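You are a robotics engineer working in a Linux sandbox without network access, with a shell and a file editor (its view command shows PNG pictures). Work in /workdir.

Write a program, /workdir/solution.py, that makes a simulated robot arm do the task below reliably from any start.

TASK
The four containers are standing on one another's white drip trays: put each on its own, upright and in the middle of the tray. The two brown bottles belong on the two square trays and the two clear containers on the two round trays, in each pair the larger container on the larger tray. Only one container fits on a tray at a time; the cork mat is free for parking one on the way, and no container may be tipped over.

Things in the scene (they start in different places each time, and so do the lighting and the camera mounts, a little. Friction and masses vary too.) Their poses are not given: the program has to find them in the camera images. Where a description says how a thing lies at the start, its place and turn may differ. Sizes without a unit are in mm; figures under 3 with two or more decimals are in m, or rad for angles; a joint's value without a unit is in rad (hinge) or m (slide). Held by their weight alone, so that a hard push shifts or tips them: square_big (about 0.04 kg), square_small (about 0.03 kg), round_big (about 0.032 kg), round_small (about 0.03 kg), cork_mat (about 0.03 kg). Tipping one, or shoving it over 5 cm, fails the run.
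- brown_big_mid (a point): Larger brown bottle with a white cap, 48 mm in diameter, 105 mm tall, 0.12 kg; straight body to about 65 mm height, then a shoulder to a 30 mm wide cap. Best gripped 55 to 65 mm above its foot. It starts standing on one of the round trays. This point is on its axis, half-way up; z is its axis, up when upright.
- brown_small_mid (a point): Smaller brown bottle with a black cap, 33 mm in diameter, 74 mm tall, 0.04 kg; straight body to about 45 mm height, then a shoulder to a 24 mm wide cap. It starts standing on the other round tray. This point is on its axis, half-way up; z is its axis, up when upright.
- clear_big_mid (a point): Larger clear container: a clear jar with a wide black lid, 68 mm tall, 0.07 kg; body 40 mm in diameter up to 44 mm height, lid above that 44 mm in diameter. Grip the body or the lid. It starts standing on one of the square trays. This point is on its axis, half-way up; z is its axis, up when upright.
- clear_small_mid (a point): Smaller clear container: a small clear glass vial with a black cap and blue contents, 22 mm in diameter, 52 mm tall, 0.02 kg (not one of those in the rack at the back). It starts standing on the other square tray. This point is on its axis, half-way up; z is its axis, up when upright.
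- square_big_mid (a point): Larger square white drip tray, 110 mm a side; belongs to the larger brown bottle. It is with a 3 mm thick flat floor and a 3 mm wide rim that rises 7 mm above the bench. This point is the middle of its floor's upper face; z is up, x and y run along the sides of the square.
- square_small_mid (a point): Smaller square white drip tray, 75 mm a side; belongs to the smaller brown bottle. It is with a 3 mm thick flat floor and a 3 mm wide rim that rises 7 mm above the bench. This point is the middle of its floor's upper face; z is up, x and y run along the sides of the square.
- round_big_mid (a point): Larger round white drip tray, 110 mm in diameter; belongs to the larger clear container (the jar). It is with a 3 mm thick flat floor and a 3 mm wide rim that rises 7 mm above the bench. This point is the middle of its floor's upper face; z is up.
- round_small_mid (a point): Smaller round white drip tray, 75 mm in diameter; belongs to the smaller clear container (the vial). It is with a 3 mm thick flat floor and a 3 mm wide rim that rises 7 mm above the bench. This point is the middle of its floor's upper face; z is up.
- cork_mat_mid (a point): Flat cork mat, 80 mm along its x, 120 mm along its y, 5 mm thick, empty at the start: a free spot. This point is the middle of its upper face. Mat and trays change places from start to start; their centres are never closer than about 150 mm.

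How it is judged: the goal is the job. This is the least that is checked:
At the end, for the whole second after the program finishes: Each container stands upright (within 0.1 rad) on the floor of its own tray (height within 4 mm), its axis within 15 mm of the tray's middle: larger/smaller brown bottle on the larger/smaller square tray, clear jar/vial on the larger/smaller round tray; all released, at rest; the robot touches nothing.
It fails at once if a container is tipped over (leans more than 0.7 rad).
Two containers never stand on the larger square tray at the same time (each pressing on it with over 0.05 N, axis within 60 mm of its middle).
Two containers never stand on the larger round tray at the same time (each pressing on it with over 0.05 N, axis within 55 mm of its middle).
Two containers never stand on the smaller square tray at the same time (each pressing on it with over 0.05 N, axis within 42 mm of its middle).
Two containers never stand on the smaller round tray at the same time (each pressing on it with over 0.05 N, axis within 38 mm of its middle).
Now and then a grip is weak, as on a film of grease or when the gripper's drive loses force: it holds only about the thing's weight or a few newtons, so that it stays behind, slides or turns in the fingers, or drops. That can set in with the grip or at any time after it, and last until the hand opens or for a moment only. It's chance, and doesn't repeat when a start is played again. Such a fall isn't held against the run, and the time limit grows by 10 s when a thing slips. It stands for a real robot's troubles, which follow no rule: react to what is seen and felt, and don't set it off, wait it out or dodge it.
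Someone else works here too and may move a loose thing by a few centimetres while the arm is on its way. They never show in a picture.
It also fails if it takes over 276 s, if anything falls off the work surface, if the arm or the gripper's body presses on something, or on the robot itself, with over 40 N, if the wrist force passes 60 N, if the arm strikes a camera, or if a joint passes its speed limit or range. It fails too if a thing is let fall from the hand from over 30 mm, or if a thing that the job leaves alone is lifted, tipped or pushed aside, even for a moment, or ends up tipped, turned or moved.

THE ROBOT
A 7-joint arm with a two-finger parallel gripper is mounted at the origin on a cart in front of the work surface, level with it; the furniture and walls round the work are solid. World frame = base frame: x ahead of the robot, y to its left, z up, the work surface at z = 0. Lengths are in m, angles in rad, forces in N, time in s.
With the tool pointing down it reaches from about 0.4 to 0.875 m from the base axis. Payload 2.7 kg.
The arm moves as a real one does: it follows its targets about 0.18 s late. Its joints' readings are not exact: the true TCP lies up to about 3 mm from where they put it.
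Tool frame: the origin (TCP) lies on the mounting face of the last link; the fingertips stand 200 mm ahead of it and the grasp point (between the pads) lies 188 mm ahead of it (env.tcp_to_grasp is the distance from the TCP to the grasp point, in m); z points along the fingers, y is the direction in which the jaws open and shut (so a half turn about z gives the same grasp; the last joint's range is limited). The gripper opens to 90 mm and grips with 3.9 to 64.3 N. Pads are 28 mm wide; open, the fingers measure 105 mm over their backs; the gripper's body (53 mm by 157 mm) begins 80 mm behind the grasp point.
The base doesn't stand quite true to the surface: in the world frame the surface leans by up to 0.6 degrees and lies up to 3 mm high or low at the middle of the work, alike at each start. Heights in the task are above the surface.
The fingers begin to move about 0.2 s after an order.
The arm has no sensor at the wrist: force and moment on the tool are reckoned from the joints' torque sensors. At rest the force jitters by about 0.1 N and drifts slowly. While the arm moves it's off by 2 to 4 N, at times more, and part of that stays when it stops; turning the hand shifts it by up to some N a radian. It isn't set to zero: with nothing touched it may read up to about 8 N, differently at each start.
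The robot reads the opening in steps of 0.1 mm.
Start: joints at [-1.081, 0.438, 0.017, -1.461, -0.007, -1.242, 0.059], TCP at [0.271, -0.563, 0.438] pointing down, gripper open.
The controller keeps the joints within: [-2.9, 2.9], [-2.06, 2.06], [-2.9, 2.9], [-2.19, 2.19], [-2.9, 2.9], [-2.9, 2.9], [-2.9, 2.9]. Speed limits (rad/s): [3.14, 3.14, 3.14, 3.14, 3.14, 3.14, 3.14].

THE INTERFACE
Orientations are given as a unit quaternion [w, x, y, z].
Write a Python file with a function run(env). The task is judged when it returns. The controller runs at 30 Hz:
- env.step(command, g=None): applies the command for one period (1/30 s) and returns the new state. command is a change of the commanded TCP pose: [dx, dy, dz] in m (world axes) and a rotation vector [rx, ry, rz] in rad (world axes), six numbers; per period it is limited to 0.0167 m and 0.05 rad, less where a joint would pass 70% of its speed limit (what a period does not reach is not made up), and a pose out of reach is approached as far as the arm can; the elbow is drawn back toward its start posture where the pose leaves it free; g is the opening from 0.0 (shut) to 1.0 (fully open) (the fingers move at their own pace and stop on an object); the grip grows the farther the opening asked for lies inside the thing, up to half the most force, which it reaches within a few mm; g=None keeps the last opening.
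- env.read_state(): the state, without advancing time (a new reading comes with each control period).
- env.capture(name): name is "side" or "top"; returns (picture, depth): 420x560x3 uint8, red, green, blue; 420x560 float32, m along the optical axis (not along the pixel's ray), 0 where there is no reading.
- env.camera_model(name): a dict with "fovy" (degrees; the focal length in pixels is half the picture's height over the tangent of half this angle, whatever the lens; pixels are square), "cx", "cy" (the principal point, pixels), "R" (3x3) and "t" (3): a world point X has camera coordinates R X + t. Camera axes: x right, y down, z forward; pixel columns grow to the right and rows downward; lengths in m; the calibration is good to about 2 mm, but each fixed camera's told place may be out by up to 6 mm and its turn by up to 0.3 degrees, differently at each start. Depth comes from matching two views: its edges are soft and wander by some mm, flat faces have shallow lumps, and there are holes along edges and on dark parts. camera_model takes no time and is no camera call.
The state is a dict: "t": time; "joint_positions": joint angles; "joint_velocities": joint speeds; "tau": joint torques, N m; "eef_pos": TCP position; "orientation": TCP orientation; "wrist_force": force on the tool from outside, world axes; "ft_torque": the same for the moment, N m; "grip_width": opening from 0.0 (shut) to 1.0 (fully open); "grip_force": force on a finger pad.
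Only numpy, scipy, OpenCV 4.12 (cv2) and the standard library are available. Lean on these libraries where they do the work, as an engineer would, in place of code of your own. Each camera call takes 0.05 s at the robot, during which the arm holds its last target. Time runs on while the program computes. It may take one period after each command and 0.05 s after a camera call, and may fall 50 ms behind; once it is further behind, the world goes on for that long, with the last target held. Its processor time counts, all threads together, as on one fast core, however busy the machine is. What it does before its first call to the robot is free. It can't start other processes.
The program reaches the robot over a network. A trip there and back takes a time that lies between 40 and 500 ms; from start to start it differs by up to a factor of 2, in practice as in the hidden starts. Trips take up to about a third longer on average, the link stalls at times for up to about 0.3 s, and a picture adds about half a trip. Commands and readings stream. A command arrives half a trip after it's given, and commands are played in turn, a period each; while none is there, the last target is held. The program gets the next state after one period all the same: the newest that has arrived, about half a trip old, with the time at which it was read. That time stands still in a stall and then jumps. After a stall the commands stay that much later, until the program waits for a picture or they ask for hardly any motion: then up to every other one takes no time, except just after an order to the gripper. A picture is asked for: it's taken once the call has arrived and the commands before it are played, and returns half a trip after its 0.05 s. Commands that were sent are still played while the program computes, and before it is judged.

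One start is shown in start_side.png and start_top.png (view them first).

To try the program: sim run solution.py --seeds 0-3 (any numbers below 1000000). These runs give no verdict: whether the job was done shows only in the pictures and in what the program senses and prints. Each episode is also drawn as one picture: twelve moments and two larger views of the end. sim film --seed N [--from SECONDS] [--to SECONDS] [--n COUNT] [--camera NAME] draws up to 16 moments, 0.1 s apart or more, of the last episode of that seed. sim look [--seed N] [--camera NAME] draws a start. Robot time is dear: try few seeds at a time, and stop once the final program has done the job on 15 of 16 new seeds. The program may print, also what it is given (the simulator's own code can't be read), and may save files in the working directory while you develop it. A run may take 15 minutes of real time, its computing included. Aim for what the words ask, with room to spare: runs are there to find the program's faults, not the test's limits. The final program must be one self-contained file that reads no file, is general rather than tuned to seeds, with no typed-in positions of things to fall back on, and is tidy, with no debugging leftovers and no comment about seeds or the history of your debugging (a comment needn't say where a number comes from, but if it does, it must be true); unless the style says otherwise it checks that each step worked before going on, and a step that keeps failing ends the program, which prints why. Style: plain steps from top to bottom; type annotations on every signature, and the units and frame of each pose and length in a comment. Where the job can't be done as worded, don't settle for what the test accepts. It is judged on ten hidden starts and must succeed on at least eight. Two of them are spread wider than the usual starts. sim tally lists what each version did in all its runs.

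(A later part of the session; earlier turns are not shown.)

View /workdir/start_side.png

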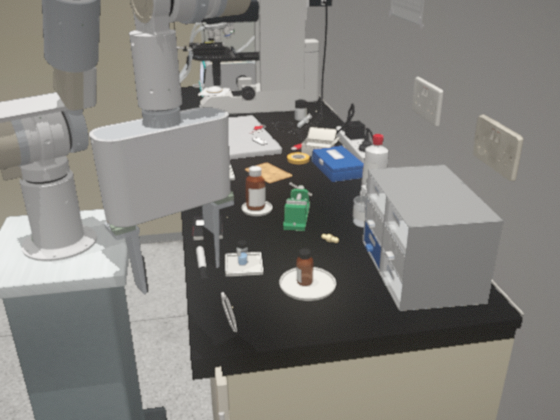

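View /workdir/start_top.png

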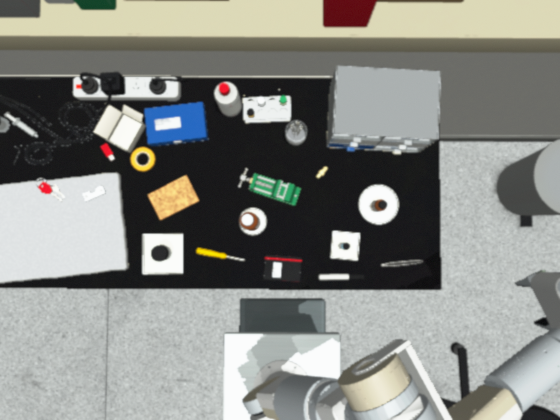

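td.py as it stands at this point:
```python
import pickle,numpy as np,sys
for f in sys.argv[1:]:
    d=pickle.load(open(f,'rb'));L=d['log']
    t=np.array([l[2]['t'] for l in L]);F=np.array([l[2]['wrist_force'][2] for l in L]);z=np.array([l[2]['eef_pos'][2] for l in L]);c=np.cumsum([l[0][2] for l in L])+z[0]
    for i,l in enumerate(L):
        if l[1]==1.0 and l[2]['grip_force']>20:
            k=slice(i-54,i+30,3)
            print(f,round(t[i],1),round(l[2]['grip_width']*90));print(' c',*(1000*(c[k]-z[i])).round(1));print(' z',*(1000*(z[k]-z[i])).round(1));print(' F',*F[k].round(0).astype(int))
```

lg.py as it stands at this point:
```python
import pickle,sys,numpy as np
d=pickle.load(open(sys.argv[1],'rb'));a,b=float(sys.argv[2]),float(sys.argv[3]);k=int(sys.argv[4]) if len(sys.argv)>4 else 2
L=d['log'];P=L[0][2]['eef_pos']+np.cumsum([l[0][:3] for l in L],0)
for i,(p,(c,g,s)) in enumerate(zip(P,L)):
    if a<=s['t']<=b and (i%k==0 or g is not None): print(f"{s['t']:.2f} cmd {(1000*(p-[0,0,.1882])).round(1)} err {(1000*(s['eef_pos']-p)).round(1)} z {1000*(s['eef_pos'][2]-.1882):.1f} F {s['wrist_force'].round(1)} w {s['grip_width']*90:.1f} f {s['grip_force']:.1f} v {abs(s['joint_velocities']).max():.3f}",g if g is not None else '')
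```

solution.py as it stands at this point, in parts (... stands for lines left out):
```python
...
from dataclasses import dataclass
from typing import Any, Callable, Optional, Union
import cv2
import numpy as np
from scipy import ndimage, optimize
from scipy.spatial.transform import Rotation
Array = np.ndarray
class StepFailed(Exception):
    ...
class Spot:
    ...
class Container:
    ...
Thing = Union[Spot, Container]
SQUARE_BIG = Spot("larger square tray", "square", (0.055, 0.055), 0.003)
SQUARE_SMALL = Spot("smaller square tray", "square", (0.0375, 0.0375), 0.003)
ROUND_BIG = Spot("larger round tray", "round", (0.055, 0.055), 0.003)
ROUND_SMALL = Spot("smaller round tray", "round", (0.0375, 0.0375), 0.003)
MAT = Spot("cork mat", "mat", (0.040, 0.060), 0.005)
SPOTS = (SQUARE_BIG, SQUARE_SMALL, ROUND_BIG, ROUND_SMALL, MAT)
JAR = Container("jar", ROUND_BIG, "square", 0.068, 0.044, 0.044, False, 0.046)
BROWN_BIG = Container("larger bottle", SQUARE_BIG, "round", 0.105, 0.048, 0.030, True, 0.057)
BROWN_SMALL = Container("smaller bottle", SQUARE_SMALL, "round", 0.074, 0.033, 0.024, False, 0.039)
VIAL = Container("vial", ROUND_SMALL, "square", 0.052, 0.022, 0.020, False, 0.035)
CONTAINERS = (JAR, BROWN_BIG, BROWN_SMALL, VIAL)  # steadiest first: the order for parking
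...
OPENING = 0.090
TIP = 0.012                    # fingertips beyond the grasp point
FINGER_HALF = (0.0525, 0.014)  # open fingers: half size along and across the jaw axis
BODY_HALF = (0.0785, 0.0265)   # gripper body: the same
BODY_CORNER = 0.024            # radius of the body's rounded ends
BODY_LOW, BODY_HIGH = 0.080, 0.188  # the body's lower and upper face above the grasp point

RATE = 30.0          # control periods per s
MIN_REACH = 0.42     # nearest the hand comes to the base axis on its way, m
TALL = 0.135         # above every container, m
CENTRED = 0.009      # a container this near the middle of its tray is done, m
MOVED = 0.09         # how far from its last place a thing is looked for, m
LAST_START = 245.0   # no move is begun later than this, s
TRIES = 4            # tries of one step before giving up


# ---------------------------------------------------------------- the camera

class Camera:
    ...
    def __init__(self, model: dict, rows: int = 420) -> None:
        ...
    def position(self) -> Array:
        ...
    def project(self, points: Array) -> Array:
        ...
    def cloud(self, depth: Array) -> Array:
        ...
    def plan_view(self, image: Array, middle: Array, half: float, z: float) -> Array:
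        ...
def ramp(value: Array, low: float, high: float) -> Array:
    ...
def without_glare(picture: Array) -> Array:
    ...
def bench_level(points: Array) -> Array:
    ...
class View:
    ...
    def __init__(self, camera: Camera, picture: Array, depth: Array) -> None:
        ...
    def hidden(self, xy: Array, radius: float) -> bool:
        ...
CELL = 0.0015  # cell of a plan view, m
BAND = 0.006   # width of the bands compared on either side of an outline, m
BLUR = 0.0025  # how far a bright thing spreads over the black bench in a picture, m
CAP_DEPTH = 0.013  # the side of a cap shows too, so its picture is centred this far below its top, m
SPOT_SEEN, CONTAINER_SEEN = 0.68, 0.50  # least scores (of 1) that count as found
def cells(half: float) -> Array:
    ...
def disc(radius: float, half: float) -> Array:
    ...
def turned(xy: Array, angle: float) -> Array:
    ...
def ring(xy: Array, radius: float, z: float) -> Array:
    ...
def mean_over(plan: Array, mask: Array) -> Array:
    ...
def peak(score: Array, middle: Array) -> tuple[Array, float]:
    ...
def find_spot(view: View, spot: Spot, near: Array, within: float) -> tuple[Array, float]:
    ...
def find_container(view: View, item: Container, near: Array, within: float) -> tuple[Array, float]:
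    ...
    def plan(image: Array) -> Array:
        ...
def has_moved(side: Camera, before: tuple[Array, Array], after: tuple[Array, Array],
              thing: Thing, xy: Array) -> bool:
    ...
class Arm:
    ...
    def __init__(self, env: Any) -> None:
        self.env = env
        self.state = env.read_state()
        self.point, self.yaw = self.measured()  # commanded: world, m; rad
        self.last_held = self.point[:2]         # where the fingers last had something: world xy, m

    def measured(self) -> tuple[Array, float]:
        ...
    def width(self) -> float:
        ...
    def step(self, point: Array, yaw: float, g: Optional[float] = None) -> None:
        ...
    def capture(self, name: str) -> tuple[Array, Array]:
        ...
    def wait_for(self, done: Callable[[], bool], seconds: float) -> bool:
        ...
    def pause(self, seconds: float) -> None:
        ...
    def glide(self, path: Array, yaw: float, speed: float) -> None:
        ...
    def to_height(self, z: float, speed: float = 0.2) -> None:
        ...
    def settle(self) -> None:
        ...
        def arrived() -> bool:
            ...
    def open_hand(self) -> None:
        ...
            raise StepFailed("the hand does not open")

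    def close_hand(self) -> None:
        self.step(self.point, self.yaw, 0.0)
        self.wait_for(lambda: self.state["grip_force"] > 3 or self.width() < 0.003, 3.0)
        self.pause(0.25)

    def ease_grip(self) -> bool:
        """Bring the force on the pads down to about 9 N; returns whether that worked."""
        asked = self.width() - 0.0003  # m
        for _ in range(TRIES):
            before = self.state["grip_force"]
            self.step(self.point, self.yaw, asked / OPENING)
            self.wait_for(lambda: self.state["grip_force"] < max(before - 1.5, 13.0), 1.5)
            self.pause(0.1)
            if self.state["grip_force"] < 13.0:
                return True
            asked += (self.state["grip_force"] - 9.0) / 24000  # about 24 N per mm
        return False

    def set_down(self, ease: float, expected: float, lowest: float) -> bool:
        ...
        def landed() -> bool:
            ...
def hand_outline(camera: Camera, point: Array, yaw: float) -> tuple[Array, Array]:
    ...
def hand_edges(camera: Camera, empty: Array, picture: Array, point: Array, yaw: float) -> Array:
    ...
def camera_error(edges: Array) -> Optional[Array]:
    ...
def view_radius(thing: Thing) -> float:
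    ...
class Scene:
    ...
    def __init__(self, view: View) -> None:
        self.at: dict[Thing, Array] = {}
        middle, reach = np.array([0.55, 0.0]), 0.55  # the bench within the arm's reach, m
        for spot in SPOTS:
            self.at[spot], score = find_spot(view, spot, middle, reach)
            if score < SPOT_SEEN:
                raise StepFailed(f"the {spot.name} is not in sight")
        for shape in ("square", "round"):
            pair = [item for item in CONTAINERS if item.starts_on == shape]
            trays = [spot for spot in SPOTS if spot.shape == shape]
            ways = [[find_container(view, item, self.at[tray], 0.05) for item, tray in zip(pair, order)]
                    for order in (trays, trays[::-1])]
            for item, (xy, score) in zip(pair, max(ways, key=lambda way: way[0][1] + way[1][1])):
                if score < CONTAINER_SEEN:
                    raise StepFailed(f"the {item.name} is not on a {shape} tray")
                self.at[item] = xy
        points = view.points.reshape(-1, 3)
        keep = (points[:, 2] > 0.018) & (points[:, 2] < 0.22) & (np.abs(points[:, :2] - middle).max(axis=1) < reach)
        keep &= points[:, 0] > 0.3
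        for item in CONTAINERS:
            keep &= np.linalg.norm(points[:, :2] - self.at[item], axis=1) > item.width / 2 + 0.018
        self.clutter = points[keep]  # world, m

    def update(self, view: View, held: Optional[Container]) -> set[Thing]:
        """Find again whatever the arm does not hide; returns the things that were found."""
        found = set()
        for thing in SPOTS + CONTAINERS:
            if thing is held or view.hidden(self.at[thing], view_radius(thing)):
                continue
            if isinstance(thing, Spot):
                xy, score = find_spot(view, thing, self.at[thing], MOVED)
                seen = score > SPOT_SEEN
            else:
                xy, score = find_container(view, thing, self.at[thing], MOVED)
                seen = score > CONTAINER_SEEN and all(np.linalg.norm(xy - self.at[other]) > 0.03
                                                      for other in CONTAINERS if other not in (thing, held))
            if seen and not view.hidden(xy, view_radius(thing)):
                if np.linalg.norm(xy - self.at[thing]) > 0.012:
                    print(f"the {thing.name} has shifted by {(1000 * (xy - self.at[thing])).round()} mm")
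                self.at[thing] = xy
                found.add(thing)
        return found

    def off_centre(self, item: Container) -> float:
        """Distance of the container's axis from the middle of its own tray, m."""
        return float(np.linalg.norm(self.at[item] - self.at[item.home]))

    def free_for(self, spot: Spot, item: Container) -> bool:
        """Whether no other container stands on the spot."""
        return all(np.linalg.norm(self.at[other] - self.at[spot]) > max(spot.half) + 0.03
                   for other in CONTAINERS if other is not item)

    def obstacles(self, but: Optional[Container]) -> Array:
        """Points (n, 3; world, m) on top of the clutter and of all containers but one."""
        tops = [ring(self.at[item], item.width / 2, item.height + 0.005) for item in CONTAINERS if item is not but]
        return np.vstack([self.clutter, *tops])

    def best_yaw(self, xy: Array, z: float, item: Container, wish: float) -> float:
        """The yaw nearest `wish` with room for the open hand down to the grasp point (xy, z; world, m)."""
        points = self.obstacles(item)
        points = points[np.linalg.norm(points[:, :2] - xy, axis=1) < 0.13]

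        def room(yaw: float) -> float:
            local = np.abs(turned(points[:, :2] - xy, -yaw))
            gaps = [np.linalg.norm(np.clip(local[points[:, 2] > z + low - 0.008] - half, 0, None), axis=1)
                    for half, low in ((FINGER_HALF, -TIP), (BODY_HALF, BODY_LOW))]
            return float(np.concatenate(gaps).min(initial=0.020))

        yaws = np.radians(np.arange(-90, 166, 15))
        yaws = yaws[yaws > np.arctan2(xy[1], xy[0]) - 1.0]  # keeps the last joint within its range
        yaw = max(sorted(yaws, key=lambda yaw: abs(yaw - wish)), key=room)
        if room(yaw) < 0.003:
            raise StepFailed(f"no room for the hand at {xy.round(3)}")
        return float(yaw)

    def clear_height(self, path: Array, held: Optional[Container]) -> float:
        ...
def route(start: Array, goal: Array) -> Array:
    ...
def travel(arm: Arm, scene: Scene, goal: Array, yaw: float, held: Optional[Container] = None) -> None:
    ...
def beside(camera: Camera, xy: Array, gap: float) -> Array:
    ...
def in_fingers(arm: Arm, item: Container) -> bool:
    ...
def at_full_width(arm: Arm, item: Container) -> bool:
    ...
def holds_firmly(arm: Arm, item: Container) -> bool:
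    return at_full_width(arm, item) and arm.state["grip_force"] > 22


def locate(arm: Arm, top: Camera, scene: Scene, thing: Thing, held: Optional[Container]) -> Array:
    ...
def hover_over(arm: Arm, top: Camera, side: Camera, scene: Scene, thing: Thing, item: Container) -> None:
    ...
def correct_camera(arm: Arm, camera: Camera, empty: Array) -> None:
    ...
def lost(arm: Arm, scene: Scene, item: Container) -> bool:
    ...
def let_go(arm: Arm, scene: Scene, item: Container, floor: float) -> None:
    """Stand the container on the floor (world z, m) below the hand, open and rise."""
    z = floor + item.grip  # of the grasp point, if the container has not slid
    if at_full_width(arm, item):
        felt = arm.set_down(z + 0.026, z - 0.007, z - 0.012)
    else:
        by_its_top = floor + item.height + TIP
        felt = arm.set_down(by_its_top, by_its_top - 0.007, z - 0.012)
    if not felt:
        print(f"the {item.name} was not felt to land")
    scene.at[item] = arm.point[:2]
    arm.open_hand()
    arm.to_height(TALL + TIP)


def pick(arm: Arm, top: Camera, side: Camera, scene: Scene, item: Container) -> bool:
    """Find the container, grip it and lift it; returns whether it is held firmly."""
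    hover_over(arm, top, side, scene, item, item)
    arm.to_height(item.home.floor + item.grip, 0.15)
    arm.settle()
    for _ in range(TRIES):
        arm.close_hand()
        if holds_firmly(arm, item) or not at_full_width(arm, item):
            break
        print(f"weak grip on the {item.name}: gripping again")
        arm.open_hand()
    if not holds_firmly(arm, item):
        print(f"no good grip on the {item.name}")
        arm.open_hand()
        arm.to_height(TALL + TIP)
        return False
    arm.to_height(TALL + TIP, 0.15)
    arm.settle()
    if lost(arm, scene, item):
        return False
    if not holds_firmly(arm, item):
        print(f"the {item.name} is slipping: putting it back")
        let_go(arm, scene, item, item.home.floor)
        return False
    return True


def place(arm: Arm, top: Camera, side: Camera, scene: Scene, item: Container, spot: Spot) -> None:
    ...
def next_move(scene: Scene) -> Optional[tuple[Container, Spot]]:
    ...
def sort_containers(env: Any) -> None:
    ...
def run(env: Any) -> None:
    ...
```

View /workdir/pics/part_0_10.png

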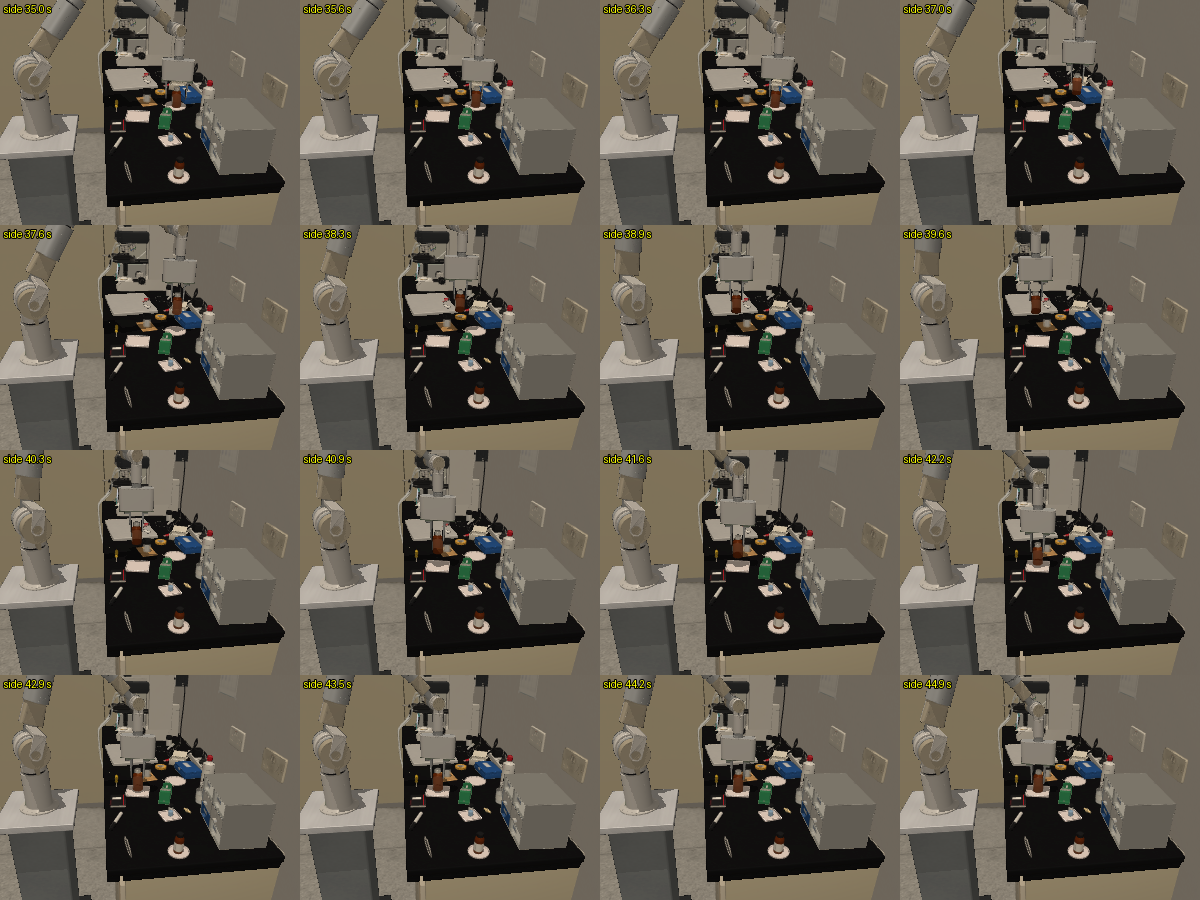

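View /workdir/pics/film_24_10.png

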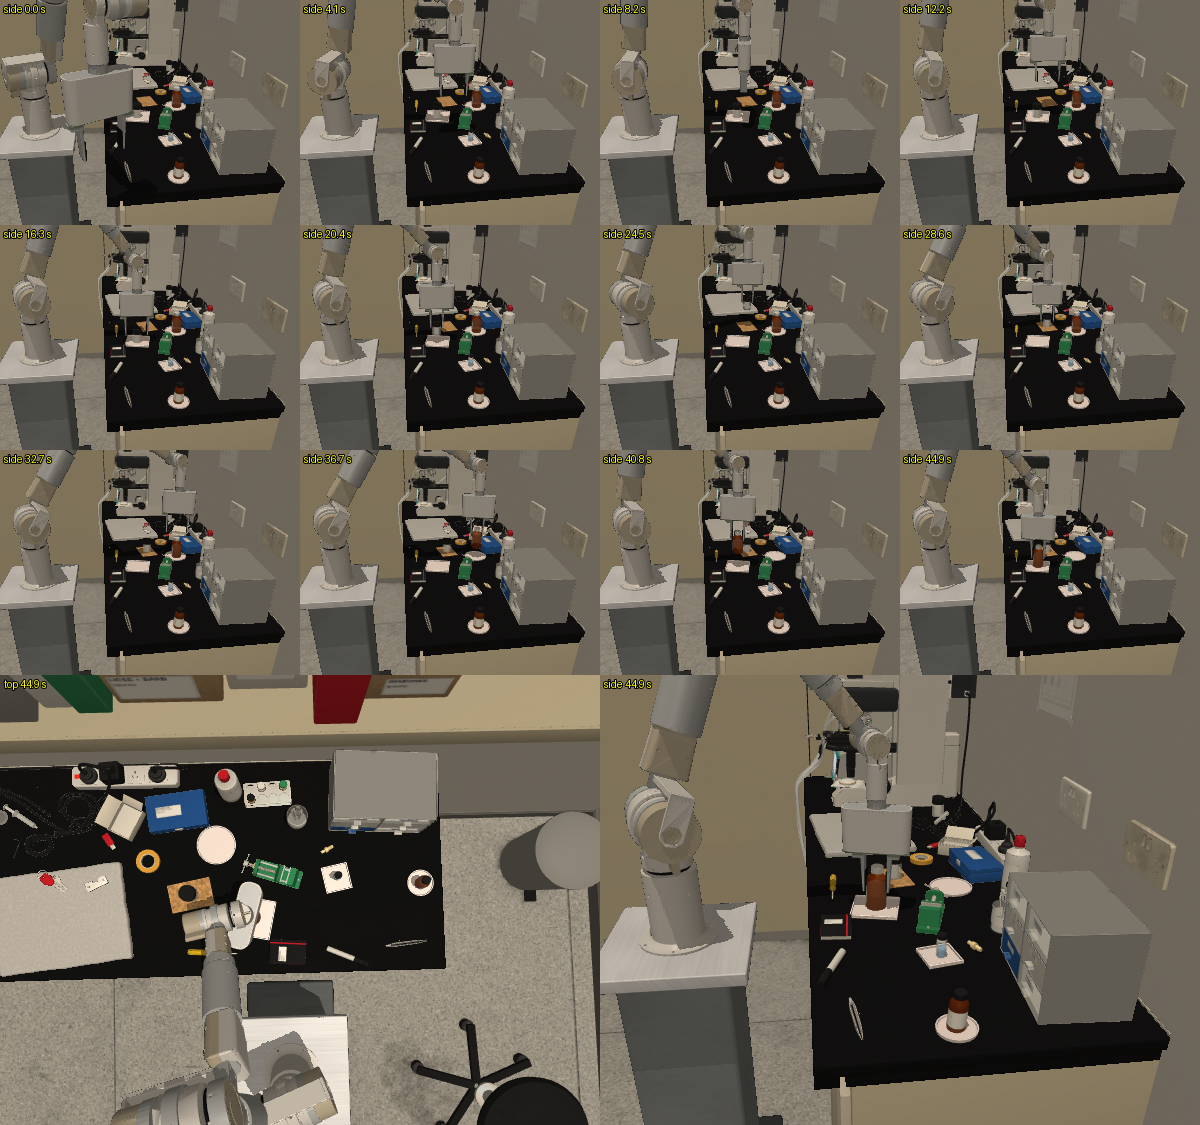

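```bash
cd /workdir; python3 -c "
import cv2,numpy as np
im=cv2.imread('pics/part_0_10.png');r=[]
for i in range(16):
    t=im[225*(i//4):225*(i//4+1),300*(i%4):300*(i%4+1)];x=178 if i<5 else 160 if i==5 else 138
    r.append(cv2.resize(t[40:130,x-22:x+22],None,fx=5,fy=5,interpolation=cv2.INTER_CUBIC))
cv2.imwrite('m.png',cv2.convertScaleAbs(np.vstack([np.hstack(r[:8]),np.hstack(r[8:])]),alpha=1.6))"
cat > td.py <<'E'
import pickle,numpy as np,sys
for f in sys.argv[1:]:
    d=pickle.load(open(f,'rb'));L=d['log']
    F=np.array([l[2]['wrist_force'][2] for l in L]);G=np.array([l[2]['grip_force'] for l in L]);W=np.array([l[2]['grip_width']*90 for l in L]);z=np.array([l[2]['eef_pos'][2] for l in L])
    gs=[]
    for i,l in enumerate(L):
        if l[1]==0: gs=[];i0=i
        elif l[1] is not None and l[1]<1: gs.append((i,round(G[i],1),round(W[i],1)))
        elif l[1]==1.0 and gs:
            k=slice(i-15,i+30);b=np.median(F[gs[0][0]:gs[0][0]+20]);j=i-15+np.argmax(F[k]);h=G[i0+35:gs[0][0]]
            print(f[-9:],round(l[2]['t']),[(float(a),float(b)) for _,a,b in gs],'G',G[i-15].round(1),G[k].max().round(1),'F',(F[j]-b).round(),'mu',((F[j]-b)/2/G[j]).round(2),'carry',h.min().round(),h.max().round(), np.ptp(W[i0+35:gs[0][0]]).round(1))
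E
python3 td.py data/r20[2-9]*
```

View /workdir/m.png

```text
21857.pkl 33 [(32.1, 43.0), (21.6, 43.3)] G 10.6 10.7 F 22.0 mu 1.05 carry 32.0 32.0 0.0
21857.pkl 54 [(31.9, 32.2), (22.5, 32.5)] G 11.1 12.3 F 25.0 mu 1.02 carry 32.0 32.0 0.0
21857.pkl 75 [(32.1, 21.1), (20.6, 21.2)] G 10.2 11.4 F 24.0 mu 1.06 carry 32.0 32.0 0.0
21857.pkl 95 [(32.1, 46.2), (20.5, 46.3)] G 7.9 8.2 F 18.0 mu 1.11 carry 32.0 32.0 0.0
21857.pkl 118 [(32.1, 43.0), (21.9, 43.3)] G 10.4 10.5 F 22.0 mu 1.04 carry 32.0 32.0 0.0
57364.pkl 30 [(32.2, 42.9), (19.6, 43.0)] G 10.0 10.2 F 20.0 mu 1.0 carry 32.0 32.0 0.0
57364.pkl 49 [(31.9, 47.2), (21.8, 47.4)] G 10.7 12.2 F 25.0 mu 1.03 carry 32.0 32.0 0.0
57364.pkl 70 [(32.1, 21.2), (20.9, 21.4)] G 9.9 11.1 F 22.0 mu 1.01 carry 32.0 32.0 0.0
57364.pkl 88 [(31.8, 32.1), (22.2, 32.4)] G 11.4 11.4 F 18.0 mu 0.94 carry 32.0 32.0 0.0
57364.pkl 110 [(32.2, 42.9), (21.5, 43.1)] G 10.7 10.8 F 20.0 mu 0.95 carry 32.0 32.0 0.0
63609.pkl 31 [(32.2, 43.1), (21.7, 43.4)] G 10.6 10.8 F 24.0 mu 1.13 carry 32.0 32.0 0.0
63609.pkl 50 [(32.0, 47.2), (20.3, 47.3)] G 10.3 11.8 F 22.0 mu 0.95 carry 32.0 32.0 0.0
63609.pkl 72 [(32.1, 43.1), (21.5, 43.4), (21.5, 43.4)] G 1.7 1.8 F 5.0 mu 1.34 carry 32.0 32.0 0.0
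63609.pkl 93 [(31.8, 31.9), (21.5, 32.1)] G 10.9 11.5 F 21.0 mu 1.14 carry 32.0 32.0 0.0
63609.pkl 114 [(32.1, 21.1), (20.2, 21.2)] G 10.0 12.2 F 28.0 mu 1.14 carry 32.0 32.0 0.0
63609.pkl 136 [(31.9, 31.7), (21.8, 32.0)] G 10.7 13.2 F 29.0 mu 1.11 carry 32.0 32.0 0.0
70982.pkl 30 [(32.1, 42.8), (20.0, 42.9)] G 9.7 9.8 F 23.0 mu 1.18 carry 32.0 32.0 0.0
70982.pkl 52 [(31.9, 47.7), (21.1, 47.9)] G 11.0 11.0 F 16.0 mu 0.89 carry 32.0 32.0 0.0
70982.pkl 73 [(32.1, 42.6), (22.2, 42.9)] G 10.0 10.0 F 24.0 mu 1.2 carry 32.0 32.0 0.0
70982.pkl 93 [(32.1, 32.0), (20.0, 32.1)] G 9.3 10.5 F 24.0 mu 1.18 carry 32.0 32.0 0.0
70982.pkl 111 [(32.1, 20.8), (22.2, 21.1)] G 9.1 11.6 F 27.0 mu 1.17 carry 26.0 32.0 0.2
70982.pkl 132 [(32.1, 32.0), (20.1, 32.1)] G 9.2 9.6 F 22.0 mu 1.23 carry 32.0 32.0 0.0
25746.pkl 36 [(32.1, 43.0), (19.8, 43.1)] G 9.2 9.3 F 20.0 mu 1.07 carry 32.0 32.0 0.0
25746.pkl 58 [(32.1, 46.8), (20.9, 47.1)] G 9.5 9.5 F 22.0 mu 1.14 carry 32.0 32.0 0.0
25746.pkl 80 [(32.1, 21.2), (19.9, 21.3)] G 9.9 11.1 F 24.0 mu 1.08 carry 0.0 32.0 7.7
25746.pkl 101 [(31.7, 31.9), (21.2, 32.1)] G 11.3 15.7 F 32.0 mu 1.06 carry 32.0 32.0 0.0
25746.pkl 122 [(32.1, 42.9), (20.9, 43.1)] G 9.8 9.9 F 21.0 mu 1.09 carry 32.0 32.0 0.0
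76855.pkl 26 [(32.2, 42.9), (19.9, 43.0)] G 10.2 10.4 F 25.0 mu 1.18 carry 32.0 32.0 0.0
76855.pkl 45 [(32.1, 46.2), (18.4, 46.3)] G 8.3 11.1 F 27.0 mu 1.2 carry 32.0 32.0 0.0
76855.pkl 64 [(32.1, 21.0), (21.7, 21.2)] G 9.2 11.2 F 26.0 mu 1.17 carry 32.0 32.0 0.0
76855.pkl 87 [(32.1, 32.0), (19.8, 32.1)] G 9.0 9.6 F 22.0 mu 1.17 carry 32.0 32.0 0.0
76855.pkl 106 [(32.1, 42.8), (20.9, 43.0)] G 10.7 11.0 F 16.0 mu 0.72 carry 32.0 32.0 0.0
20094.pkl 35 [(32.2, 42.8), (19.6, 42.9)] G 9.7 9.9 F 19.0 mu 0.97 carry 32.0 32.0 0.0
20094.pkl 57 [(32.2, 32.0), (20.5, 32.1)] G 8.3 8.8 F 18.0 mu 1.04 carry 32.0 32.0 0.0
20094.pkl 78 [(32.1, 21.1), (22.8, 21.3)] G 10.3 10.7 F 20.0 mu 0.94 carry 32.0 32.0 0.0
20094.pkl 96 [(31.8, 46.9), (19.0, 47.1)] G 9.9 9.9 F 16.0 mu 0.94 carry 32.0 32.0 0.0
20094.pkl 116 [(32.1, 42.6), (21.1, 42.9)] G 10.3 10.5 F 20.0 mu 1.0 carry 32.0 32.0 0.0
34341.pkl 34 [(32.1, 42.6), (21.5, 42.9)] G 10.0 10.3 F 20.0 mu 1.01 carry 32.0 32.0 0.0
34341.pkl 53 [(32.0, 32.2), (21.5, 32.5)] G 10.9 10.9 F 20.0 mu 1.0 carry 32.0 32.0 0.0
34341.pkl 74 [(32.1, 42.6), (20.6, 42.8)] G 10.6 10.7 F 20.0 mu 0.93 carry 32.0 32.0 0.0
34341.pkl 91 [(32.0, 46.2), (21.8, 46.4)] G 1.4 3.5 F 7.0 mu 0.96 carry 32.0 32.0 0.0
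34341.pkl 109 [(32.1, 21.1), (21.8, 21.3)] G 10.2 11.4 F 23.0 mu 1.02 carry 32.0 32.0 0.0
34341.pkl 127 [(32.1, 46.0), (19.4, 46.1)] G 9.0 9.0 F 13.0 mu 0.7 carry 32.0 32.0 0.0
```

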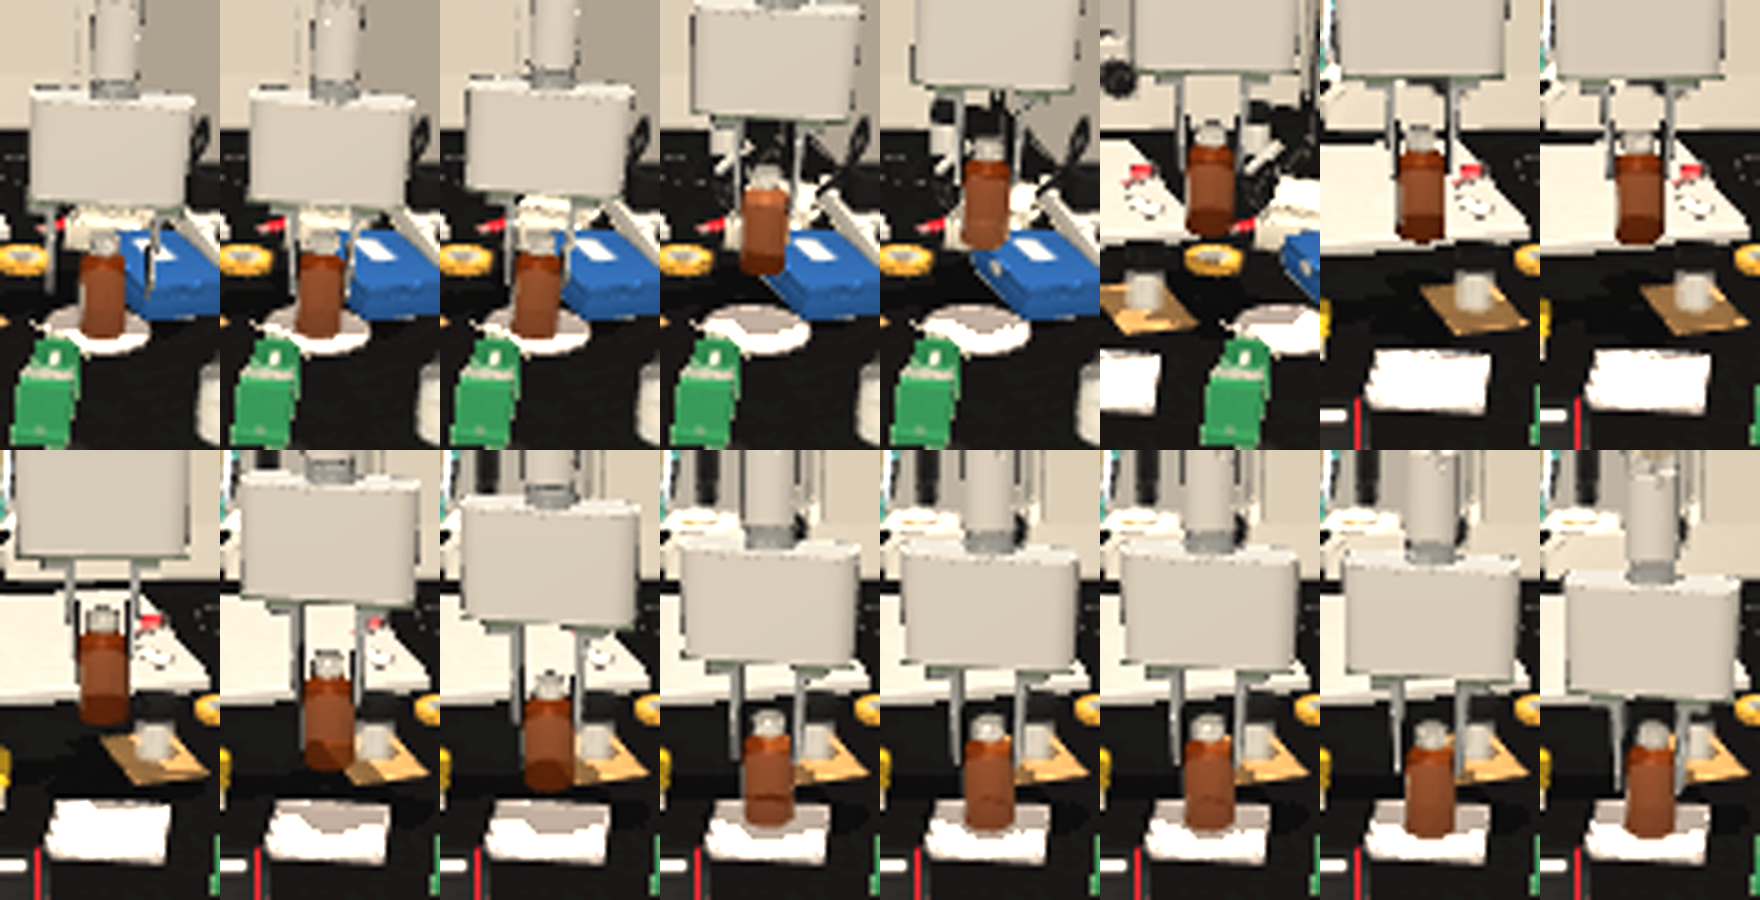

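```bash
cd /workdir; python3 - <<'E'
import re
s=open('solution.py').read()
def rep(a,b):
    global s
    assert a in s,a
    s=s.replace(a,b)
def between(a,b,new):
    global s
    i=s.index(a);j=s.index(b,i);s=s[:i]+new+s[j:]
between("    def ease_grip","\n\n# ------",'''    def grip_changed(self) -> bool:
        """Whether the fingers have moved or slackened since they closed."""
        return abs(self.width() - self.gripped_width) > 0.00035 or self.state["grip_force"] < FIRM

    def ease_grip(self) -> bool:
        """Bring the force on the pads down to about 10 N; returns whether that worked."""
        asked = self.width() - 0.0003  # m
        for _ in range(TRIES):
            before = self.state["grip_force"]
            self.step(self.point, self.yaw, asked / OPENING)
            if not self.wait_for(lambda: self.state["grip_force"] < before - 1.5, 3.0):
                return False
            self.pause(0.1)
            if self.state["grip_force"] < 13.0:
                return True
            asked += (self.state["grip_force"] - 9.0) / 24000  # about 24 N per mm
        return False

    def lower_until(self, landed: Callable[[], bool], lowest: float, lead: float) -> bool:
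        """Lower the hand until `landed`, at most to `lowest` (world z, m); returns `landed`.

        The command never runs more than `lead` (m) ahead of the last reading, so that
        is all it can press into something, however late the readings are.
        """
        for _ in range(round(30 * RATE)):
            z = self.measured()[0][2]
            if landed() or z < lowest + 0.001:
                break
            target = max(self.point[2] - 0.03 / RATE, z - lead, lowest)
            self.step(np.r_[self.point[:2], min(target, self.point[2])], self.yaw)
        return landed()
''')
rep("""        self.pause(0.25)
""","""        self.pause(0.25)
        self.gripped_width = self.width()
""")
rep("""        self.last_held = self.point[:2]  ""","""        self.gripped_width = 0.0                # opening when the fingers last closed, m
        self.last_held = self.point[:2]  """)
rep("""LAST_START = 245.0 ""","""FIRM = 22.0          # least force on a pad that counts as a firm grip, N
LAST_START = 245.0 """)
rep('arm.state["grip_force"] > 22','arm.state["grip_force"] > FIRM')
between("    z = floor + item.grip  #","    scene.at[item] = arm.point[:2]",'''    z = floor + item.grip  # of the grasp point at landing, if the container has not slid
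    free = arm.state["wrist_force"][2]  # N

    def landed() -> bool:
        return arm.state["wrist_force"][2] - free > 4.5

    arm.to_height(z + 0.027 if at_full_width(arm, item) else floor + item.height + TIP)
    if not arm.grip_changed() and arm.ease_grip():
        # Held lightly by its straight wall, it slides in the pads when it lands.
        arm.lower_until(landed, z - 0.006, 0.014)
    # Otherwise it may jam in the fingers, so the way down is felt slowly.
    if not arm.lower_until(landed, z - 0.012, 0.003):
        print(f"the {item.name} was not felt to land")
    arm.step(np.r_[arm.point[:2], arm.measured()[0][2]], arm.yaw, 1.0)
''')
rep("""    if not holds_firmly(arm, item):
        print(f"the {item.name} is slipping""","""    if arm.grip_changed():
        print(f"the {item.name} is slipping""")
between("    def update(","    def off_centre",'''    def search(self, view: View, thing: Thing, held: Optional[Container]) -> Optional[Array]:
        """Where the thing is (world xy, m), looking ever farther from its last place."""
        for within in (0.02, 0.05, 0.09):  # m
            if isinstance(thing, Spot):
                xy, score = find_spot(view, thing, self.at[thing], within)
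                seen = score > SPOT_SEEN
            else:
                xy, score = find_container(view, thing, self.at[thing], within)
                others = self.obstacles(thing, held)
                others = others[others[:, 2] > 0.55 * thing.height]
                seen = score > CONTAINER_SEEN and np.linalg.norm(others[:, :2] - xy, axis=1).min() > 0.008
            if seen and np.abs(xy - self.at[thing]).max() < within - 0.003:
                return xy
        return None

    def update(self, view: View, held: Optional[Container]) -> set[Thing]:
        """Find again whatever the arm does not hide; returns the things that were found."""
        found = set()
        for thing in SPOTS + CONTAINERS:
            if thing is held or view.hidden(self.at[thing], view_radius(thing)):
                continue
            xy = self.search(view, thing, held)
            if xy is not None and not view.hidden(xy, view_radius(thing)):
                if np.linalg.norm(xy - self.at[thing]) > 0.012:
                    print(f"the {thing.name} has shifted by {(1000 * (xy - self.at[thing])).round()} mm")
                self.at[thing] = xy
                found.add(thing)
        return found

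''')
between("    def obstacles(","    def best_yaw",'''    def obstacles(self, *ignored: Optional[Container]) -> Array:
        """Points (n, 3; world, m) on the clutter and on top of the other containers."""
        tops = [ring(self.at[item], radius, item.height + 0.005) for item in CONTAINERS
                if item not in ignored for radius in (item.width / 2, item.width / 8)]
        return np.vstack([self.clutter, *tops])

''')
s=re.sub(r"MOVED = .*\n","",s)
rep("self.at[tray], 0.05) for","self.at[tray], 0.04) for")
open('solution.py','w').write(s)
E
cat > x.py <<'E'

def sort_containers(env):
    arm = Arm(env); top, side = Camera(env.camera_model("top")), Camera(env.camera_model("side"))
    picture, depth = arm.capture("top"); correct_camera(arm, top, picture)
    scene = Scene(View(top, picture, depth))
    for item,up,chg in ((BROWN_BIG,.018,0),(BROWN_BIG,.022,1),(BROWN_BIG,.048,1),(BROWN_SMALL,.02,1),(JAR,.022,0),(VIAL,.02,0),(JAR,0,1)):
        hover_over(arm, top, side, scene, item, item)
        arm.to_height(.003+item.grip); arm.settle(); arm.close_hand(); w0=arm.width(); arm.open_hand()
        arm.to_height(.003+item.grip+up); arm.settle(); arm.close_hand(); w=arm.width()
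        arm.gripped_width=w0 if up else 0
        arm.to_height(.147); arm.settle(); t=arm.state['t']; c=arm.grip_changed(); n=len(env.log)
        let_go(arm,scene,item,.003)
        F=[l[2]['wrist_force'][2] for l in env.log[n:]]
        print(item.name,up,round(w0,4),round(w,4),c,'peak',round(max(F)-F[0],1),'took',round(arm.state['t']-t,1))
E
cat solution.py x.py wrap.py > dev.py; sim run dev.py --seeds 10
```

```text
seed 10: ran (124.13 s, 2.46 s of it while the program computed)
  peaks (forces smoothed over 0.04 s; joint_speed as a share of its limit): {'wrist_N': 19.76, 'joint_speed': 0.39}
  printed:
    10.6 camera corrected by [ 1.3 -0.8] mm
    26.5 larger bottle 0.018 0.0468 0.0456 True peak 10.6 took 4.9
    39.8 larger bottle 0.022 0.0468 0.0449 True peak 11.6 took 4.1
    54.4 larger bottle 0.048 0.0467 0.0279 True peak 10.7 took 5.4
    72.1 smaller bottle 0.02 0.032 0.0293 True peak 10.1 took 4.8
    87.9 jar 0.022 0.0429 0.0422 True peak 19.1 took 4.1
    103.6 vial 0.02 0.0211 0.0192 True peak 13.8 took 5.0
    122.6 jar 0 0.0429 0.0429 True peak 21.0 took 9.0
    data/r21000476.pkl
seed 10 drawn, picture: /workdir/pics/film_25_10.png
1 run
```

```bash
cd /workdir; python3 lg.py data/r21000476.pkl 119.3 122.4 2; python3 lg.py data/r20734341.pkl 88.5 91.3 3
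```

```text
119.36 cmd [422.6  95.7  54.3] err [-0.  -0.1  2.8] z 57.1 F [0.6 3.7 1.4] w 42.9 f 32.1 v 0.011 
119.42 cmd [422.6  95.7  53.9] err [-0.  -0.1  2.9] z 56.8 F [-0.   4.1  1.5] w 42.9 f 32.1 v 0.011 
119.50 cmd [422.6  95.7  53.6] err [-0.  -0.1  2.8] z 56.4 F [0.7 4.2 1.7] w 42.9 f 32.1 v 0.012 
119.56 cmd [422.6  95.7  53.3] err [-0.  -0.1  2.8] z 56.2 F [0.9 4.6 1.9] w 42.9 f 32.1 v 0.013 
119.62 cmd [422.6  95.7  53. ] err [-0.  -0.1  2.8] z 55.8 F [0.2 4.  1.9] w 42.9 f 32.2 v 0.012 
119.69 cmd [422.6  95.7  52.7] err [-0.  -0.1  2.9] z 55.5 F [0.3 3.8 1.6] w 42.9 f 32.1 v 0.013 
119.76 cmd [422.6  95.7  52.4] err [-0.  -0.1  2.8] z 55.2 F [0.7 3.6 1.6] w 42.9 f 32.2 v 0.014 
119.83 cmd [422.6  95.7  52.1] err [-0.  -0.1  2.8] z 54.9 F [0.9 3.  2. ] w 42.9 f 32.2 v 0.015 
119.89 cmd [422.6  95.7  51.7] err [-0.  -0.1  2.9] z 54.6 F [1.1 3.5 2.1] w 42.9 f 32.1 v 0.011 
119.96 cmd [422.6  95.7  51.4] err [-0.  -0.1  2.8] z 54.3 F [1.  3.6 1.6] w 42.9 f 32.1 v 0.013 
120.03 cmd [422.6  95.7  51.1] err [-0.  -0.1  2.8] z 54.0 F [1.1 4.1 2. ] w 42.9 f 32.1 v 0.012 
120.09 cmd [422.6  95.7  50.8] err [-0.  -0.1  2.8] z 53.6 F [1.5 3.8 2.2] w 42.9 f 32.1 v 0.011 
120.16 cmd [422.6  95.7  50.5] err [-0.  -0.1  2.8] z 53.3 F [1.2 3.4 2.2] w 42.9 f 32.1 v 0.013 
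120.22 cmd [422.6  95.7  50.2] err [-0.  -0.1  2.8] z 53.0 F [1.  3.7 2.1] w 42.9 f 32.1 v 0.012 
120.29 cmd [422.6  95.7  49.9] err [-0.  -0.1  2.8] z 52.7 F [1.1 4.2 1.7] w 42.9 f 32.2 v 0.011 
120.36 cmd [422.6  95.7  49.5] err [-0.  -0.1  2.8] z 52.4 F [0.4 3.9 1.9] w 42.9 f 32.1 v 0.010 
120.42 cmd [422.6  95.7  49.2] err [-0.  -0.1  2.8] z 52.1 F [0.7 3.9 1.8] w 42.9 f 32.2 v 0.012 
120.49 cmd [422.6  95.7  48.9] err [-0.  -0.1  2.8] z 51.8 F [0.8 4.2 1.7] w 42.9 f 32.2 v 0.013 
120.56 cmd [422.6  95.7  48.6] err [-0.  -0.1  2.8] z 51.4 F [0.9 4.6 2. ] w 42.9 f 32.1 v 0.011 
120.62 cmd [422.6  95.7  48.3] err [-0.  -0.1  2.8] z 51.1 F [1.4 4.8 1.3] w 42.9 f 32.1 v 0.013 
120.69 cmd [422.6  95.7  48. ] err [-0.  -0.1  2.8] z 50.8 F [1.8 4.4 1.6] w 42.9 f 32.1 v 0.013 
120.76 cmd [422.6  95.7  47.7] err [-0.  -0.1  2.8] z 50.5 F [2.1 4.1 2.2] w 42.9 f 32.1 v 0.011 
120.83 cmd [422.6  95.7  47.3] err [-0.  -0.1  2.8] z 50.2 F [2.7 3.8 2.1] w 42.9 f 32.2 v 0.012 
120.90 cmd [422.6  95.7  47. ] err [-0.  -0.1  2.8] z 49.8 F [1.7 4.1 1.8] w 42.9 f 32.1 v 0.011 
120.96 cmd [422.6  95.7  46.7] err [ 0.  -0.1  2.9] z 49.7 F [0.6 4.4 8.4] w 42.9 f 32.1 v 0.003 
120.99 cmd [422.6  95.7  49.7] err [ 0.  -0.1  0. ] z 49.7 F [0.4 4.3 9.1] w 42.9 f 32.2 v 0.002 1.0
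121.03 cmd [422.6  95.7  49.7] err [ 0.  -0.1 -0. ] z 49.7 F [ 0.3  4.2 10.2] w 42.9 f 32.1 v 0.003 1.0
121.09 cmd [422.6  95.7  49.7] err [ 0.  -0.1 -0. ] z 49.6 F [-0.4  4.4 13.7] w 42.9 f 32.1 v 0.002 
121.16 cmd [422.6  95.7  49.7] err [ 0.  -0.1 -0.1] z 49.6 F [-1.8  4.5 17.4] w 42.9 f 32.1 v 0.003 
121.22 cmd [422.6  95.7  49.7] err [ 0.1 -0.1 -0.1] z 49.6 F [-2.2  4.6 20.8] w 42.9 f 32.1 v 0.003 
121.29 cmd [422.6  95.7  49.7] err [ 0.1 -0.1 -0.1] z 49.6 F [-2.4  4.8 22. ] w 42.9 f 32.1 v 0.001 
121.36 cmd [422.6  95.7  49.7] err [ 0.1 -0.1 -0.1] z 49.6 F [-2.4  4.8 22. ] w 42.9 f 32.1 v 0.001 
121.42 cmd [422.6  95.7  49.7] err [ 0.  -0.1 -0.2] z 49.4 F [2.6 4.6 2.7] w 43.9 f 0.2 v 0.025 
121.49 cmd [422.6  95.7  49.7] err [-0.  -0.1 -0.3] z 49.4 F [1.5 3.8 2.1] w 49.5 f 0.0 v 0.011 
121.56 cmd [422.6  95.7  49.7] err [-0.  -0.1 -0.3] z 49.4 F [1.9 4.2 2.5] w 57.0 f 0.0 v 0.009 
121.62 cmd [422.6  95.7  49.7] err [ 0.  -0.1 -0.2] z 49.4 F [2.1 4.1 2.9] w 64.8 f 0.0 v 0.003 
121.69 cmd [422.6  95.7  49.7] err [ 0.  -0.1 -0.2] z 49.4 F [2.1 4.4 2.5] w 72.9 f 0.0 v 0.002 
121.76 cmd [422.6  95.7  49.7] err [ 0.  -0.1 -0.2] z 49.4 F [2.  4.  2.4] w 80.9 f 0.0 v 0.002 
121.83 cmd [422.6  95.7  49.7] err [ 0.  -0.1 -0.3] z 49.4 F [2.1 3.8 2.2] w 87.5 f 0.0 v 0.001 
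121.89 cmd [422.6  95.7  51.5] err [ 0.  -0.1 -2.1] z 49.4 F [2.1 3.9 2.1] w 89.3 f 0.0 v 0.001 
121.96 cmd [422.6  95.7  56.8] err [ 0.  -0.1 -7.3] z 49.4 F [2.1 4.  2. ] w 89.8 f 0.0 v 0.001 
122.03 cmd [422.6  95.7  65.1] err [  0.   -0.1 -15.7] z 49.4 F [2. 4. 2.] w 89.9 f 0.0 v 0.001 
122.09 cmd [422.6  95.7  75.9] err [ -0.1  -0.1 -26.5] z 49.4 F [1.9 3.7 2.1] w 89.9 f 0.0 v 0.026 
122.16 cmd [422.6  95.7  88.4] err [ -0.2  -0.1 -39. ] z 49.4 F [1.4 4.2 2.3] w 89.9 f 0.0 v 0.011 
122.22 cmd [422.6  95.7 101.7] err [ -0.5  -0.2 -52. ] z 49.6 F [1.8 2.8 2. ] w 89.9 f 0.0 v 0.064 
122.29 cmd [422.6  95.7 114.6] err [ -1.3  -0.4 -63.2] z 51.4 F [1.5 3.8 1.5] w 89.9 f 0.0 v 0.147 
122.36 cmd [422.6  95.7 126.4] err [ -2.5  -0.6 -70.7] z 55.7 F [0.3 3.  0.2] w 89.9 f 0.0 v 0.252 
88.58 cmd [398.6 332.7 119.7] err [ 0.  -0.3  9. ] z 128.7 F [-1.1 -0.1 -0.3] w 46.2 f 32.0 v 0.010 
88.68 cmd [398.6 332.7 107.5] err [ 0.  -0.1 20.8] z 128.3 F [-0.4  0.4  0.4] w 46.2 f 32.0 v 0.004 
88.78 cmd [398.6 332.7  95.4] err [-0.  -0.  32.8] z 128.2 F [-0.4  0.3  0.1] w 46.2 f 32.0 v 0.003 
88.88 cmd [398.6 332.7  88.5] err [ 0.1  0.1 39.1] z 127.6 F [-0.7 -0.4  1.1] w 46.2 f 32.0 v 0.060 
88.95 cmd [398.6 332.7  88. ] err [ 0.2  0.1 37.2] z 125.2 F [ 0.5 -0.   1.1] w 46.2 f 32.0 v 0.130 0.5099925595238096
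88.98 cmd [398.6 332.7  88. ] err [ 0.2  0.1 35.1] z 123.1 F [-0.4  0.1  2.2] w 46.2 f 32.0 v 0.165 
89.08 cmd [398.6 332.7  88. ] err [ 0.1  0.1 25.3] z 113.3 F [-0.4  1.3  1.1] w 46.2 f 32.0 v 0.242 
89.18 cmd [398.6 332.7  88. ] err [-0.1 -0.1 13.5] z 101.5 F [-1.  -0.3  0.7] w 46.2 f 32.0 v 0.224 
89.28 cmd [398.6 332.7  88. ] err [-0.3 -0.3  4.7] z 92.7 F [-0.1  0.5 -0.5] w 46.2 f 32.0 v 0.119 
89.38 cmd [398.6 332.7  88. ] err [-0.2 -0.2  1.4] z 89.4 F [0.2 0.3 0.3] w 46.2 f 32.0 v 0.042 
89.48 cmd [398.6 332.7  88. ] err [-0.  -0.1  1. ] z 89.0 F [-0.7 -0.   0.3] w 46.2 f 32.0 v 0.016 
89.58 cmd [398.6 332.7  88. ] err [-0.1 -0.1  1. ] z 89.0 F [-0.7 -0.2  0.2] w 46.2 f 32.0 v 0.015 
89.68 cmd [398.6 332.7  88. ] err [-0.2 -0.2  1.1] z 89.1 F [-0.5 -0.1  0.1] w 46.2 f 32.0 v 0.014 
89.78 cmd [398.6 332.7  88. ] err [-0.2 -0.3  1.1] z 89.1 F [-0.2 -0.4  0.5] w 46.3 f 25.8 v 0.014 
89.88 cmd [398.6 332.7  88. ] err [-0.3 -0.4  0.9] z 88.9 F [ 0.  -0.3  0.1] w 46.4 f 21.8 v 0.014 
89.92 cmd [398.6 332.7  88. ] err [-0.4 -0.4  0.7] z 88.7 F [ 0.  -0.3  0.6] w 46.4 f 21.8 v 0.013 0.5159341312907003
89.98 cmd [398.6 332.7  88. ] err [-0.4 -0.5  0.5] z 88.5 F [ 0.2 -0.1  1. ] w 46.4 f 21.8 v 0.013 
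90.08 cmd [398.6 332.7  88. ] err [-0.5 -0.5  0.3] z 88.3 F [0.8 0.6 0.3] w 46.2 f 7.5 v 0.014 
90.18 cmd [398.6 332.7  87.9] err [-0.5 -0.6  0.3] z 88.3 F [0.3 0.2 0.5] w 46.2 f 11.0 v 0.013 
90.28 cmd [398.6 332.7  86.8] err [-0.6 -0.7  1.5] z 88.2 F [ 0.1 -0.2  0.5] w 46.2 f 11.1 v 0.011 
90.38 cmd [398.6 332.7  84.3] err [-0.7 -0.8  3.9] z 88.2 F [-0.2 -0.2  0.6] w 46.3 f 4.5 v 0.012 
90.48 cmd [398.6 332.7  80.7] err [-0.8 -0.8  7.4] z 88.1 F [-0.5 -0.2  0.5] w 46.4 f 1.5 v 0.011 
90.58 cmd [398.6 332.7  76.3] err [-0.8 -0.9 11.7] z 88.0 F [-0.2 -0.3  0.4] w 46.4 f 1.4 v 0.011 
90.68 cmd [398.6 332.7  71.5] err [-0.8 -0.8 15.8] z 87.3 F [ 0.2  0.3 -0. ] w 46.4 f 1.4 v 0.040 
90.78 cmd [398.6 332.7  66.7] err [-0.4 -0.4 19.1] z 85.8 F [-1.   0.2 -0. ] w 46.4 f 1.4 v 0.056 
90.88 cmd [398.6 332.7  62.3] err [ 0.3  0.2 20.9] z 83.3 F [-0.9  0.3  0.2] w 46.4 f 1.4 v 0.077 
90.98 cmd [398.6 332.7  58.8] err [ 1.1  1.  21.3] z 80.1 F [ 0.3  0.1 -0.8] w 46.4 f 1.4 v 0.093 
91.08 cmd [398.6 332.7  56.3] err [ 2.   1.8 20. ] z 76.3 F [-0.9 -0.2  0.2] w 46.4 f 1.4 v 0.108 
91.18 cmd [398.6 332.7  55.1] err [ 1.5  1.4 16. ] z 71.1 F [-1.  -0.4  0.1] w 46.4 f 1.4 v 0.097 
91.28 cmd [398.6 332.7  55. ] err [ 0.8  0.7 10.9] z 65.9 F [-1.5  0.4  2.6] w 46.4 f 1.4 v 0.090
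```

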